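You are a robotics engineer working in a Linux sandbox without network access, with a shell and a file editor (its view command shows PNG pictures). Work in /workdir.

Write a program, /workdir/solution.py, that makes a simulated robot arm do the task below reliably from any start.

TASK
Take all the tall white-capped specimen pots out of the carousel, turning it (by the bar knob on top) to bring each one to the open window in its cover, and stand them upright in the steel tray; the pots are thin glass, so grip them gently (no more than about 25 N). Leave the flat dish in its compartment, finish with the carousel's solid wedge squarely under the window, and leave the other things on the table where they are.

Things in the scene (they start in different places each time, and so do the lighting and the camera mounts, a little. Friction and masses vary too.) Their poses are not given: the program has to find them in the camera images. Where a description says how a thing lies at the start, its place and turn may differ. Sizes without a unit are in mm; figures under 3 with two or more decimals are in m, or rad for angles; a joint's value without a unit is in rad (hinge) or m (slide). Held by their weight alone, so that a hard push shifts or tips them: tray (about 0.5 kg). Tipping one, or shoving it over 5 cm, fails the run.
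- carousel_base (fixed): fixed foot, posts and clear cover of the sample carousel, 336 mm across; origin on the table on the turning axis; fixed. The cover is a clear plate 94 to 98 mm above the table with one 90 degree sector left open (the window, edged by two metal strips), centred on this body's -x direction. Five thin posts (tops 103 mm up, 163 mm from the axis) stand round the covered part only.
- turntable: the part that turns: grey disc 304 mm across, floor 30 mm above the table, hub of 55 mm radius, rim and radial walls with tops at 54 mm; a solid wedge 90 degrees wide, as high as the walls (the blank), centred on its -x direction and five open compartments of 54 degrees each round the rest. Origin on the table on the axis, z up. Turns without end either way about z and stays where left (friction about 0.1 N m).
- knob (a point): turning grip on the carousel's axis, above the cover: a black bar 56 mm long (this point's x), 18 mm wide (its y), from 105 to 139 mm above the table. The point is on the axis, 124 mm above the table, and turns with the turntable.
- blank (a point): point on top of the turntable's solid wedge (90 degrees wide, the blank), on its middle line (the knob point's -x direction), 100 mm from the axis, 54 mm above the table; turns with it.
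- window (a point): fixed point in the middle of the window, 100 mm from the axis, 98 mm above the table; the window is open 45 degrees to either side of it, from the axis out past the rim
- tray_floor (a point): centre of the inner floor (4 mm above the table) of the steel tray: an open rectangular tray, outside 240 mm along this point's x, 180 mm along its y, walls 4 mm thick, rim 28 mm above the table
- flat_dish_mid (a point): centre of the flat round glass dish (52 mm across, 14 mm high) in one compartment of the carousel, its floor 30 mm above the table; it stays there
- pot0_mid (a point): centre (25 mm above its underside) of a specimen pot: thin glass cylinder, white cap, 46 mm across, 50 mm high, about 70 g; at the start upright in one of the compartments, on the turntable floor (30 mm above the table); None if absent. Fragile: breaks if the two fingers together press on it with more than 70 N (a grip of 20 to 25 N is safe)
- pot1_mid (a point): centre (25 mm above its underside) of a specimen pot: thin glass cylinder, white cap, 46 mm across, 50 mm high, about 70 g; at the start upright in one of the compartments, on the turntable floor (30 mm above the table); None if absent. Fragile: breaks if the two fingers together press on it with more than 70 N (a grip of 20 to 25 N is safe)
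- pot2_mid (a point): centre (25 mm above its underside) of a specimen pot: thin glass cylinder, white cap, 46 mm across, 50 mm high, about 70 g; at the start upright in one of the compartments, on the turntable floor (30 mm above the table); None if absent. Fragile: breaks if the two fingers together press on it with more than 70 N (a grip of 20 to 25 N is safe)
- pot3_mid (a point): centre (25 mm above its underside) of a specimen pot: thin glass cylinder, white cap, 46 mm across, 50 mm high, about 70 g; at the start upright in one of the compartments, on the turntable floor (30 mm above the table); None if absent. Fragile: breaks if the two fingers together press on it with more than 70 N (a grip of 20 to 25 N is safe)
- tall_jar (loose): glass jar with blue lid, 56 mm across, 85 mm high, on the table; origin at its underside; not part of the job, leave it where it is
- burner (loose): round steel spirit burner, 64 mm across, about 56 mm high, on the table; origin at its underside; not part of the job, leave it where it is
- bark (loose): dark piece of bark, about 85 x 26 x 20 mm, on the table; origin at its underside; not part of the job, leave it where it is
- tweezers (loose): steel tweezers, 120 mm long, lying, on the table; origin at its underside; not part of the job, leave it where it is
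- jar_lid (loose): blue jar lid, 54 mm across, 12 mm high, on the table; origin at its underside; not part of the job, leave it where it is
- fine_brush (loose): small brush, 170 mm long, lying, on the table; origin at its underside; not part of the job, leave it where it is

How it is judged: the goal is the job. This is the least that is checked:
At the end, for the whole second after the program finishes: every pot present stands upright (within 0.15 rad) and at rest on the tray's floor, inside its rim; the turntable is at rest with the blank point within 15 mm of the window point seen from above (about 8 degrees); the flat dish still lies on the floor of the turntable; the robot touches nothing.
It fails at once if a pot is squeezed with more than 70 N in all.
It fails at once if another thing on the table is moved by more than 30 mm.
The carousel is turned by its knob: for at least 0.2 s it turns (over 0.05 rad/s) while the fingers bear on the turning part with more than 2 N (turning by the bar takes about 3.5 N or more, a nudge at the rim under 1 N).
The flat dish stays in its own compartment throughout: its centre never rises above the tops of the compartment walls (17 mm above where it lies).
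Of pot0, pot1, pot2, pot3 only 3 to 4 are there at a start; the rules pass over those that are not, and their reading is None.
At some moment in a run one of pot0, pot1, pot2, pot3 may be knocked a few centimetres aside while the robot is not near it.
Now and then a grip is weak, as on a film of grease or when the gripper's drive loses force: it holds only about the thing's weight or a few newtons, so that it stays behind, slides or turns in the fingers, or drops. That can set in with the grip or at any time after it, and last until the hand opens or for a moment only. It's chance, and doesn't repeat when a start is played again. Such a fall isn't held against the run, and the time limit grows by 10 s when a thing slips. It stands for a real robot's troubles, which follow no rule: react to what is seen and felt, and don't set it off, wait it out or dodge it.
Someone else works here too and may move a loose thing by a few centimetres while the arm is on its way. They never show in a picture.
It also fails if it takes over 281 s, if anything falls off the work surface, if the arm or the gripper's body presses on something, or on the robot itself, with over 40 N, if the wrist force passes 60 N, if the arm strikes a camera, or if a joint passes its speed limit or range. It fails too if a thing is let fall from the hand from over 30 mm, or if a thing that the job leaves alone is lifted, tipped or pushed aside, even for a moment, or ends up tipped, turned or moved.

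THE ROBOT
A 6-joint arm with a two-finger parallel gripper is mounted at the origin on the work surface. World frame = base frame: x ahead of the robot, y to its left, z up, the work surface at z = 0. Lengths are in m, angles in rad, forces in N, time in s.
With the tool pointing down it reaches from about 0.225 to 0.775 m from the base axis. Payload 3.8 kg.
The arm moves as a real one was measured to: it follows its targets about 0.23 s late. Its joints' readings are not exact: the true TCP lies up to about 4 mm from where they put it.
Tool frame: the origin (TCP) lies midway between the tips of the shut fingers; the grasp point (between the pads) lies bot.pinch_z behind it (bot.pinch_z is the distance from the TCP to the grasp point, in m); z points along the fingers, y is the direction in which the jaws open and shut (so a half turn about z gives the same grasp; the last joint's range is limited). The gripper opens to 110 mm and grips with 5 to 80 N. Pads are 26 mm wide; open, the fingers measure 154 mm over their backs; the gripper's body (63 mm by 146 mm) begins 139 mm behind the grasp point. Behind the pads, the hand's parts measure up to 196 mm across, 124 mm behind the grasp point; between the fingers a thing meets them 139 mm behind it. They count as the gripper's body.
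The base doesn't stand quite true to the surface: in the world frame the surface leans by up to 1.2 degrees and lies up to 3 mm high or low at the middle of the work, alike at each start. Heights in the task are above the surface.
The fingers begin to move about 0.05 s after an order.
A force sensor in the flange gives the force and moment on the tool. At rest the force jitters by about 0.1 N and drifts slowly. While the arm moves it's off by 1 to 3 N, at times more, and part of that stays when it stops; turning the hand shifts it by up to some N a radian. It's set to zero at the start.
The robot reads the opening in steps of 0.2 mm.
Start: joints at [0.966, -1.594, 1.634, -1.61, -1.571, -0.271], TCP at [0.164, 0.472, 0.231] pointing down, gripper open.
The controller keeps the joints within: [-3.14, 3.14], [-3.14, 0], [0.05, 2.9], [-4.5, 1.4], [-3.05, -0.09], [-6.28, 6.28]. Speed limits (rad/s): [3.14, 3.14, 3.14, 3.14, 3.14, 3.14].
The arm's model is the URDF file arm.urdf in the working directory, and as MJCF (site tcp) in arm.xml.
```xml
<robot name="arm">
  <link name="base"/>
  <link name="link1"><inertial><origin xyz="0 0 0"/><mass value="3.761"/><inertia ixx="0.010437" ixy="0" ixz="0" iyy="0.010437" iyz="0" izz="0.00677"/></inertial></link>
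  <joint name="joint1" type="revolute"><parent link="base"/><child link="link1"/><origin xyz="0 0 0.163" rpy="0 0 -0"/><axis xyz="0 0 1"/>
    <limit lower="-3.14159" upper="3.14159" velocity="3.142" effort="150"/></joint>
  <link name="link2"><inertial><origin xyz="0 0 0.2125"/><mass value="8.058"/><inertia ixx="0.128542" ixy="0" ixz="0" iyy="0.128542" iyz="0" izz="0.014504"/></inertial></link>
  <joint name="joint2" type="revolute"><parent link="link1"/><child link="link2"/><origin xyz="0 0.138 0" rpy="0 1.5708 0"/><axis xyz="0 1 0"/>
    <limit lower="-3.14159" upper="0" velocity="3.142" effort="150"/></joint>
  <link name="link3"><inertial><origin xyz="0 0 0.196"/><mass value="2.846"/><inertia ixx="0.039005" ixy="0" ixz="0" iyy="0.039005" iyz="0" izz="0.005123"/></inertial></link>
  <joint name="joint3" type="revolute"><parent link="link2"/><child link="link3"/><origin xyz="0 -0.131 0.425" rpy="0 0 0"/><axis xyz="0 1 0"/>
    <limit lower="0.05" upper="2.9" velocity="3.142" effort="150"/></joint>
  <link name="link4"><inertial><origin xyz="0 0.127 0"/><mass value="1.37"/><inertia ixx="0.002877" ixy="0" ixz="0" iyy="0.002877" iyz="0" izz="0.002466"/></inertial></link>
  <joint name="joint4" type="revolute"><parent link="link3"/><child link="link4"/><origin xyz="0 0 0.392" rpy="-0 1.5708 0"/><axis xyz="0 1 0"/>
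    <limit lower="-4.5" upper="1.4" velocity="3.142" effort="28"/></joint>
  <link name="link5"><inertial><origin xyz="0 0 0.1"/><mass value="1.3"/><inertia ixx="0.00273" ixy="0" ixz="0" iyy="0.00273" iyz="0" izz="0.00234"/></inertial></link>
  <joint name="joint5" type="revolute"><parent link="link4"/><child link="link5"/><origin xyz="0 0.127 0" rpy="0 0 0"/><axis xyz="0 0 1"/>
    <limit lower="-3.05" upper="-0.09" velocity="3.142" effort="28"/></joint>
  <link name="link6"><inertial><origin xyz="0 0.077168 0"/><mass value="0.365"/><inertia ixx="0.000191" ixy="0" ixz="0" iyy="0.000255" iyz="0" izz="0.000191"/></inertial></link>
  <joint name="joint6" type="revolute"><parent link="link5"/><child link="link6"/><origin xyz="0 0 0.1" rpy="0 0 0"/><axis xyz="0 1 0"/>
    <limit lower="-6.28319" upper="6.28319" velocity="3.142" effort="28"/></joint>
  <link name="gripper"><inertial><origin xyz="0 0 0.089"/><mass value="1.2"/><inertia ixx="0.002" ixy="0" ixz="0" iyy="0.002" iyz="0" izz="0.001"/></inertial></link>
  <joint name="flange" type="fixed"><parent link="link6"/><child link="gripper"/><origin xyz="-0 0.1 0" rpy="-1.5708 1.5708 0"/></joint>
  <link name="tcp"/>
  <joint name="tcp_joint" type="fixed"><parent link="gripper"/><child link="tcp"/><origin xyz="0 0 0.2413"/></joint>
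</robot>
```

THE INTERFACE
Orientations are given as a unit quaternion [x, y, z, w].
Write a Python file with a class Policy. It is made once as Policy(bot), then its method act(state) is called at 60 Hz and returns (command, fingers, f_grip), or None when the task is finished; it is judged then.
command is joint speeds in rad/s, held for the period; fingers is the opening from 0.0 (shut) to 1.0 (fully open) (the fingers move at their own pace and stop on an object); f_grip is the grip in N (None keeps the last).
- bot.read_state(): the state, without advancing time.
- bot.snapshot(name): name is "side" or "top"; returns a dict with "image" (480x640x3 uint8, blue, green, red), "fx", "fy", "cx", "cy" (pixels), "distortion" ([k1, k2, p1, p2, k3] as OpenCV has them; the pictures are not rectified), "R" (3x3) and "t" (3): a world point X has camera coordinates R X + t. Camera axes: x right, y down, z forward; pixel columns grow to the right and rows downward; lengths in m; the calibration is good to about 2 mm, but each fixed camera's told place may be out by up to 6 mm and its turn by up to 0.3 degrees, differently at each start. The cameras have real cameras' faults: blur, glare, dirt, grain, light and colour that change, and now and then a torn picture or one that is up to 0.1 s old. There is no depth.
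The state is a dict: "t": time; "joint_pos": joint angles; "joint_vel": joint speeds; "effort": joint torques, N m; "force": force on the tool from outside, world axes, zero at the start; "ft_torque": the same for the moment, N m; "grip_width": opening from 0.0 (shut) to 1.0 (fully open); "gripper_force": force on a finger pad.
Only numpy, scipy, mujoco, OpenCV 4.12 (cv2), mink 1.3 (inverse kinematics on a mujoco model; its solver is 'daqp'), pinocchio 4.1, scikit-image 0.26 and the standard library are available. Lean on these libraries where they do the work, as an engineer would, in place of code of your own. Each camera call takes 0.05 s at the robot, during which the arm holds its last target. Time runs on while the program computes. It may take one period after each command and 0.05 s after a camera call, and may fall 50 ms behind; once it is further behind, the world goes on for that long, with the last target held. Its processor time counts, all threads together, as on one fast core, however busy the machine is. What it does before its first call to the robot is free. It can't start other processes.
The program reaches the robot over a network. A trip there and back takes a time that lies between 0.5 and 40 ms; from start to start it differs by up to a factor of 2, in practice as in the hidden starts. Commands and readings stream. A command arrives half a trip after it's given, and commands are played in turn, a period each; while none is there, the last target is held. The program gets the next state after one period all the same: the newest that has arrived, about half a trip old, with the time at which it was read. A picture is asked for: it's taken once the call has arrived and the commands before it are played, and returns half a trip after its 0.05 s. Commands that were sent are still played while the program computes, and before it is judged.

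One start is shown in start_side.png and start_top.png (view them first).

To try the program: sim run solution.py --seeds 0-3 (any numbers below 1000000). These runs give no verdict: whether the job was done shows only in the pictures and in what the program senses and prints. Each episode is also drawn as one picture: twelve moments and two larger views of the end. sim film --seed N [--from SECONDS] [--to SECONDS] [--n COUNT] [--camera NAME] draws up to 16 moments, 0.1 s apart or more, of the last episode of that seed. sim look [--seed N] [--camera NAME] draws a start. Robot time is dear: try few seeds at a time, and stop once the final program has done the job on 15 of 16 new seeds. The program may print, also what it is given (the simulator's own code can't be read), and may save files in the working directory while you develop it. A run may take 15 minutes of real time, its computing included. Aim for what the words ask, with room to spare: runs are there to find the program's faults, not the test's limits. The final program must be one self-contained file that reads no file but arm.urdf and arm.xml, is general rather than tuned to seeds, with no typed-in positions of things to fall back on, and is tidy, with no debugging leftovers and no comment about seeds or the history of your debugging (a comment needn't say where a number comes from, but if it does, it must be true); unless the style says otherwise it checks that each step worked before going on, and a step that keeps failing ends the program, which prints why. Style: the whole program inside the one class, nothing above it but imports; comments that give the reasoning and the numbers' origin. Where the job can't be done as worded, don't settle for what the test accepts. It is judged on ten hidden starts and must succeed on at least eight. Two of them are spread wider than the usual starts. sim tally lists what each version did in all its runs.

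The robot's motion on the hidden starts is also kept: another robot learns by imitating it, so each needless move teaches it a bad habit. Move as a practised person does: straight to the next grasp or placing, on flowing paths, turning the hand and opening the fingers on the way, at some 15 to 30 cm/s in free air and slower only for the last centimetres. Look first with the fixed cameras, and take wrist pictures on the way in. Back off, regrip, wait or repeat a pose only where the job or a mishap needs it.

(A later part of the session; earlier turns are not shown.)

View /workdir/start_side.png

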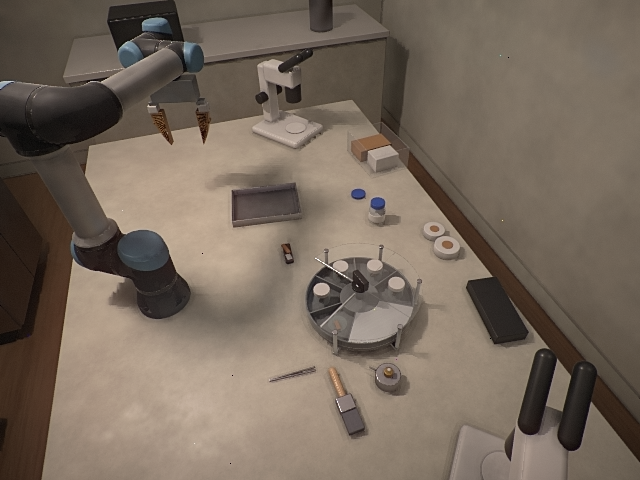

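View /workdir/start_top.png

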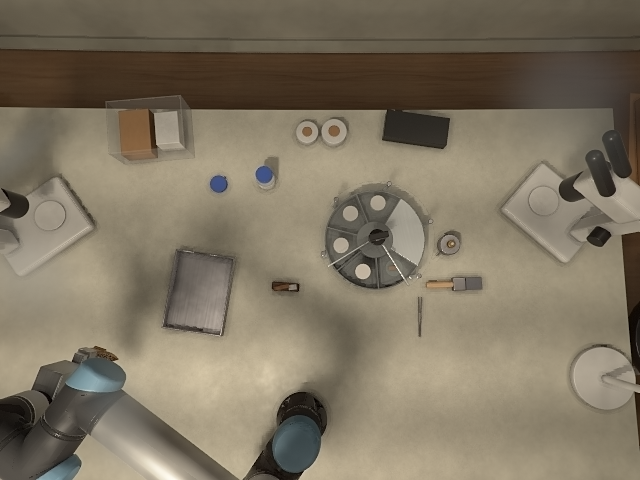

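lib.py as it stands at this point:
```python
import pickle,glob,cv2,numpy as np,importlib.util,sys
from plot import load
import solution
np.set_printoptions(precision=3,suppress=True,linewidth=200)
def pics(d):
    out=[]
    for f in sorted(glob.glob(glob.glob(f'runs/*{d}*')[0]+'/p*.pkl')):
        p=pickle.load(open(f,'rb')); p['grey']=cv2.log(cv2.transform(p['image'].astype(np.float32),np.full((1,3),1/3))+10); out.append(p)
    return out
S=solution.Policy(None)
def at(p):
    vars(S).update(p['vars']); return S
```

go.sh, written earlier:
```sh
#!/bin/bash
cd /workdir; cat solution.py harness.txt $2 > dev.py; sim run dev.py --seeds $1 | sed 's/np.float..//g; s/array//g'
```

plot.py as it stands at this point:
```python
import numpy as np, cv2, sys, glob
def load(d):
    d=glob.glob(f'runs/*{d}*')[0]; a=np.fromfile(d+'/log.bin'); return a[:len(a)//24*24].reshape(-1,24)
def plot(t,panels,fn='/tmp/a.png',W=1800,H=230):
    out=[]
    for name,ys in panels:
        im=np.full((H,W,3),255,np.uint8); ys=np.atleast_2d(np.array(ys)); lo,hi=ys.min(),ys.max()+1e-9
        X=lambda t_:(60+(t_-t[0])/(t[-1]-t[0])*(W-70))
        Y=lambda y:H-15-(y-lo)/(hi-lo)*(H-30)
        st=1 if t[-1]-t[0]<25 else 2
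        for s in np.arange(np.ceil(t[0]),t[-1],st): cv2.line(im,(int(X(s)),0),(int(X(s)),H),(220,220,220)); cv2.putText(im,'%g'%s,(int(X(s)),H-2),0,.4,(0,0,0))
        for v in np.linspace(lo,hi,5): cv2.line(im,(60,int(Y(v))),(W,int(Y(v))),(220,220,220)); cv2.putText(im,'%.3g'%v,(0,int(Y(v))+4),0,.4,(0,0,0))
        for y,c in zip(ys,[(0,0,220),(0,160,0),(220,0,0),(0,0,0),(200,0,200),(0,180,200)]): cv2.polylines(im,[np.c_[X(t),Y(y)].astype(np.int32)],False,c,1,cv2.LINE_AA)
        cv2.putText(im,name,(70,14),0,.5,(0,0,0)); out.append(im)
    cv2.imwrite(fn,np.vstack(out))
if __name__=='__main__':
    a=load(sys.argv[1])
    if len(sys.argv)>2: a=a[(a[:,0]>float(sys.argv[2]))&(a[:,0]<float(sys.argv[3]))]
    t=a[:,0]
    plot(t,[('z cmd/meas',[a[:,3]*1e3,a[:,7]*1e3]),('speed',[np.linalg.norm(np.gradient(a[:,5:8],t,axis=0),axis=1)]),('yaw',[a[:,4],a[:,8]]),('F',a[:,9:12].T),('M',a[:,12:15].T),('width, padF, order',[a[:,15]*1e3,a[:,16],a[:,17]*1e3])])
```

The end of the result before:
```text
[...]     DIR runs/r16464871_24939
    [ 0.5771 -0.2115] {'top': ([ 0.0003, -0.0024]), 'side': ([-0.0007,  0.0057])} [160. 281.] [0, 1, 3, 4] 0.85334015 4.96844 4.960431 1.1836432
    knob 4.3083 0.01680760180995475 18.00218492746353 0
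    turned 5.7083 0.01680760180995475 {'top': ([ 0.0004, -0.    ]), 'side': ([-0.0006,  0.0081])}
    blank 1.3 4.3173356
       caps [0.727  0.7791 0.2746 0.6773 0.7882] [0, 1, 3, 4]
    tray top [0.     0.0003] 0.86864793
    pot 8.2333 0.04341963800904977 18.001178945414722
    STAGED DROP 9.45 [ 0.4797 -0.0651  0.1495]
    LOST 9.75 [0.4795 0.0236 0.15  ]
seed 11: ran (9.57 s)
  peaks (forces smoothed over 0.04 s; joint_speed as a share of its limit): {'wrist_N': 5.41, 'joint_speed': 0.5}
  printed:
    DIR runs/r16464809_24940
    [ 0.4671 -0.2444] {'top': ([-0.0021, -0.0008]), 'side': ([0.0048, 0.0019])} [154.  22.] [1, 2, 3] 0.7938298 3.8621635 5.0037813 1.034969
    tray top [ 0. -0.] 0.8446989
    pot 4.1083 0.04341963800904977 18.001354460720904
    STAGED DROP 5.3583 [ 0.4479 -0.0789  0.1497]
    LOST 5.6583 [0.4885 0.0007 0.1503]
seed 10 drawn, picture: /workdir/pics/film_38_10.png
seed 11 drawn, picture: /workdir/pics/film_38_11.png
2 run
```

```bash
cd /workdir; cat > drop.txt <<'E'
_B2 = Policy
class Policy(_B2):
    _n2 = 0; _at = None
    def act(s, st):
        r = super().act(st)
        if r is None: return r
        if s._at is None: s._at = np.random.default_rng().uniform(0, 1)
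        if s._n2 == 0 and 0.04 < s.width < 0.046 and st['gripper_force'] > 10 and s.here[1] - s.axis[1] > s._at*(s.tray[1]-s.axis[1]-.05) and s.here[2] > .1:
            s._n2 = 1; print('STAGED DROP', st['t'], s.here)
        if 0 < s._n2 < 10:
            s._n2 += 1; return r[0], 0.049 / .11, r[2]
        return r
    def job(self):
        self.target.update(self.state["joint_pos"])
        self.pose = np.r_[self.here, self.heading]; home = self.pose.copy()
        self.survey()
        while self.pots:
            k = self.next_pot(); self._n2 = 0; self._at = None
            result = yield from self.unload(k)
            self.opening = self.STROKE
            yield from self.follow(self.hop([*home[:3], self.nearest_yaw(home[3])], 0.15, 0.215))
            yield from self.arrive(0.002)
            del self.pots[k]
            self.track_carousel(self.pictures())
E
./go.sh 12-17 drop.txt > o2.txt;  grep -E "^seed|peaks|DIR|STAGED|Stop|WEAK|gave" o2.txt | cut -c1-200
python3 - <<'E'
from lib import *
import re
T=[]
for d in re.findall(r'DIR runs/(\S+)',open('o2.txt').read()):
    P=pics(d); L=[i for i,p in enumerate(P) if i>1 and p['name']=='top' and p['vars']['here'][2]>.21]
    i=L[-1]; T.append(np.hstack([cv2.resize(P[i]['image'][110:380,110:470],None,fx=2.6,fy=2.6,interpolation=cv2.INTER_CUBIC),cv2.resize(P[i+1]['image'][110:380,140:500],None,fx=2.6,fy=2.6,interpolation=cv2.INTER_CUBIC)]))
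cv2.imwrite('/tmp/a.png',np.vstack(T[:3])); cv2.imwrite('/tmp/b.png',np.vstack(T[3:]))
E
```

View /tmp/a.png

View /tmp/b.png

```text
seed 12: ran (47.18 s, 0.05 s of it while the program computed)
  peaks (forces smoothed over 0.04 s; joint_speed as a share of its limit): {'wrist_N': 12.24, 'joint_speed': 0.72}; upsets: ['pot1 knocked at 21.4 s']
    DIR runs/r16529980_26469
    STAGED DROP 9.7 [0.4301 0.1775 0.1499]
    STAGED DROP 20.575 [0.4524 0.0041 0.1012]
    STAGED DROP 32.1583 [0.4318 0.1239 0.1495]
    STAGED DROP 43.5667 [0.4205 0.2023 0.15  ]
seed 13: ran (53.15 s)
  peaks (forces smoothed over 0.04 s; joint_speed as a share of its limit): {'wrist_N': 34.18, 'joint_speed': 0.58}; upsets: ['tray was moved 32 mm at 6.2 s', 'pot0 knocked at 50.0 s']
    DIR runs/r16530238_26473
    STAGED DROP 6.475 [0.5912 0.2302 0.1505]
    WEAK 17.6583 [ 0.4657 -0.178   0.0618]
    STAGED DROP 22.125 [0.5812 0.2302 0.1505]
    STAGED DROP 34.6333 [0.5328 0.0465 0.1501]
    STAGED DROP 49.0333 [0.5652 0.1829 0.1504]
seed 14: ran (49.79 s, 0.05 s of it while the program computed)
  peaks (forces smoothed over 0.04 s; joint_speed as a share of its limit): {'wrist_N': 15.07, 'joint_speed': 0.52}
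    DIR runs/r16529970_26472
    STAGED DROP 5.775 [ 0.4195 -0.1776  0.15  ]
    WEAK 17.625 [ 0.4342 -0.2857  0.0582]
    STAGED DROP 20.9167 [0.3785 0.0872 0.15  ]
    STAGED DROP 32.5 [ 0.4175 -0.1789  0.1498]
    STAGED DROP 45.725 [ 0.402  -0.0762  0.1503]
seed 15: ran (36.59 s, 0.11 s of it while the program computed)
  peaks (forces smoothed over 0.04 s; joint_speed as a share of its limit): {'wrist_N': 15.72, 'joint_speed': 0.6}; upsets: ['pot3 knocked at 35.3 s']
    DIR runs/r16530090_26474
    STAGED DROP 9.225 [0.4836 0.0259 0.1483]
    STAGED DROP 21.1417 [ 0.4959 -0.014   0.1415]
    STAGED DROP 32.2833 [ 0.5072 -0.0389  0.1029]
seed 16: ran (36.26 s)
  peaks (forces smoothed over 0.04 s; joint_speed as a share of its limit): {'wrist_N': 17.13, 'joint_speed': 0.58}; upsets: ['tray was moved 20 mm at 6.6 s']
    DIR runs/r16620330_28889
    WEAK 4.0083 [ 0.4995 -0.1052  0.0583]
    STAGED DROP 6.6583 [0.5268 0.0827 0.15  ]
    STAGED DROP 18.975 [0.545  0.1318 0.1502]
    STAGED DROP 32.075 [0.5282 0.0335 0.1498]
seed 17: stopped at 17.46 s: the force at the wrist passed 60 N (17.46 s, 0.05 s of it while the program computed)
  peaks (forces smoothed over 0.04 s; joint_speed as a share of its limit): {'wrist_N': 61.34, 'joint_speed': 0.55}
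    DIR runs/r16655808_29546
    STAGED DROP 9.2583 [ 0.4906 -0.1055  0.1012]
    The grip on the knob gave way; gripping again.
seed 12 drawn, picture: /workdir/pics/film_44_12.png
seed 13 drawn, picture: /workdir/pics/film_44_13.png
seed 14 drawn, picture: /workdir/pics/film_44_14.png
seed 15 drawn, picture: /workdir/pics/film_44_15.png
seed 16 drawn, picture: /workdir/pics/film_44_16.png
seed 17 drawn, picture: /workdir/pics/film_44_17.png
```

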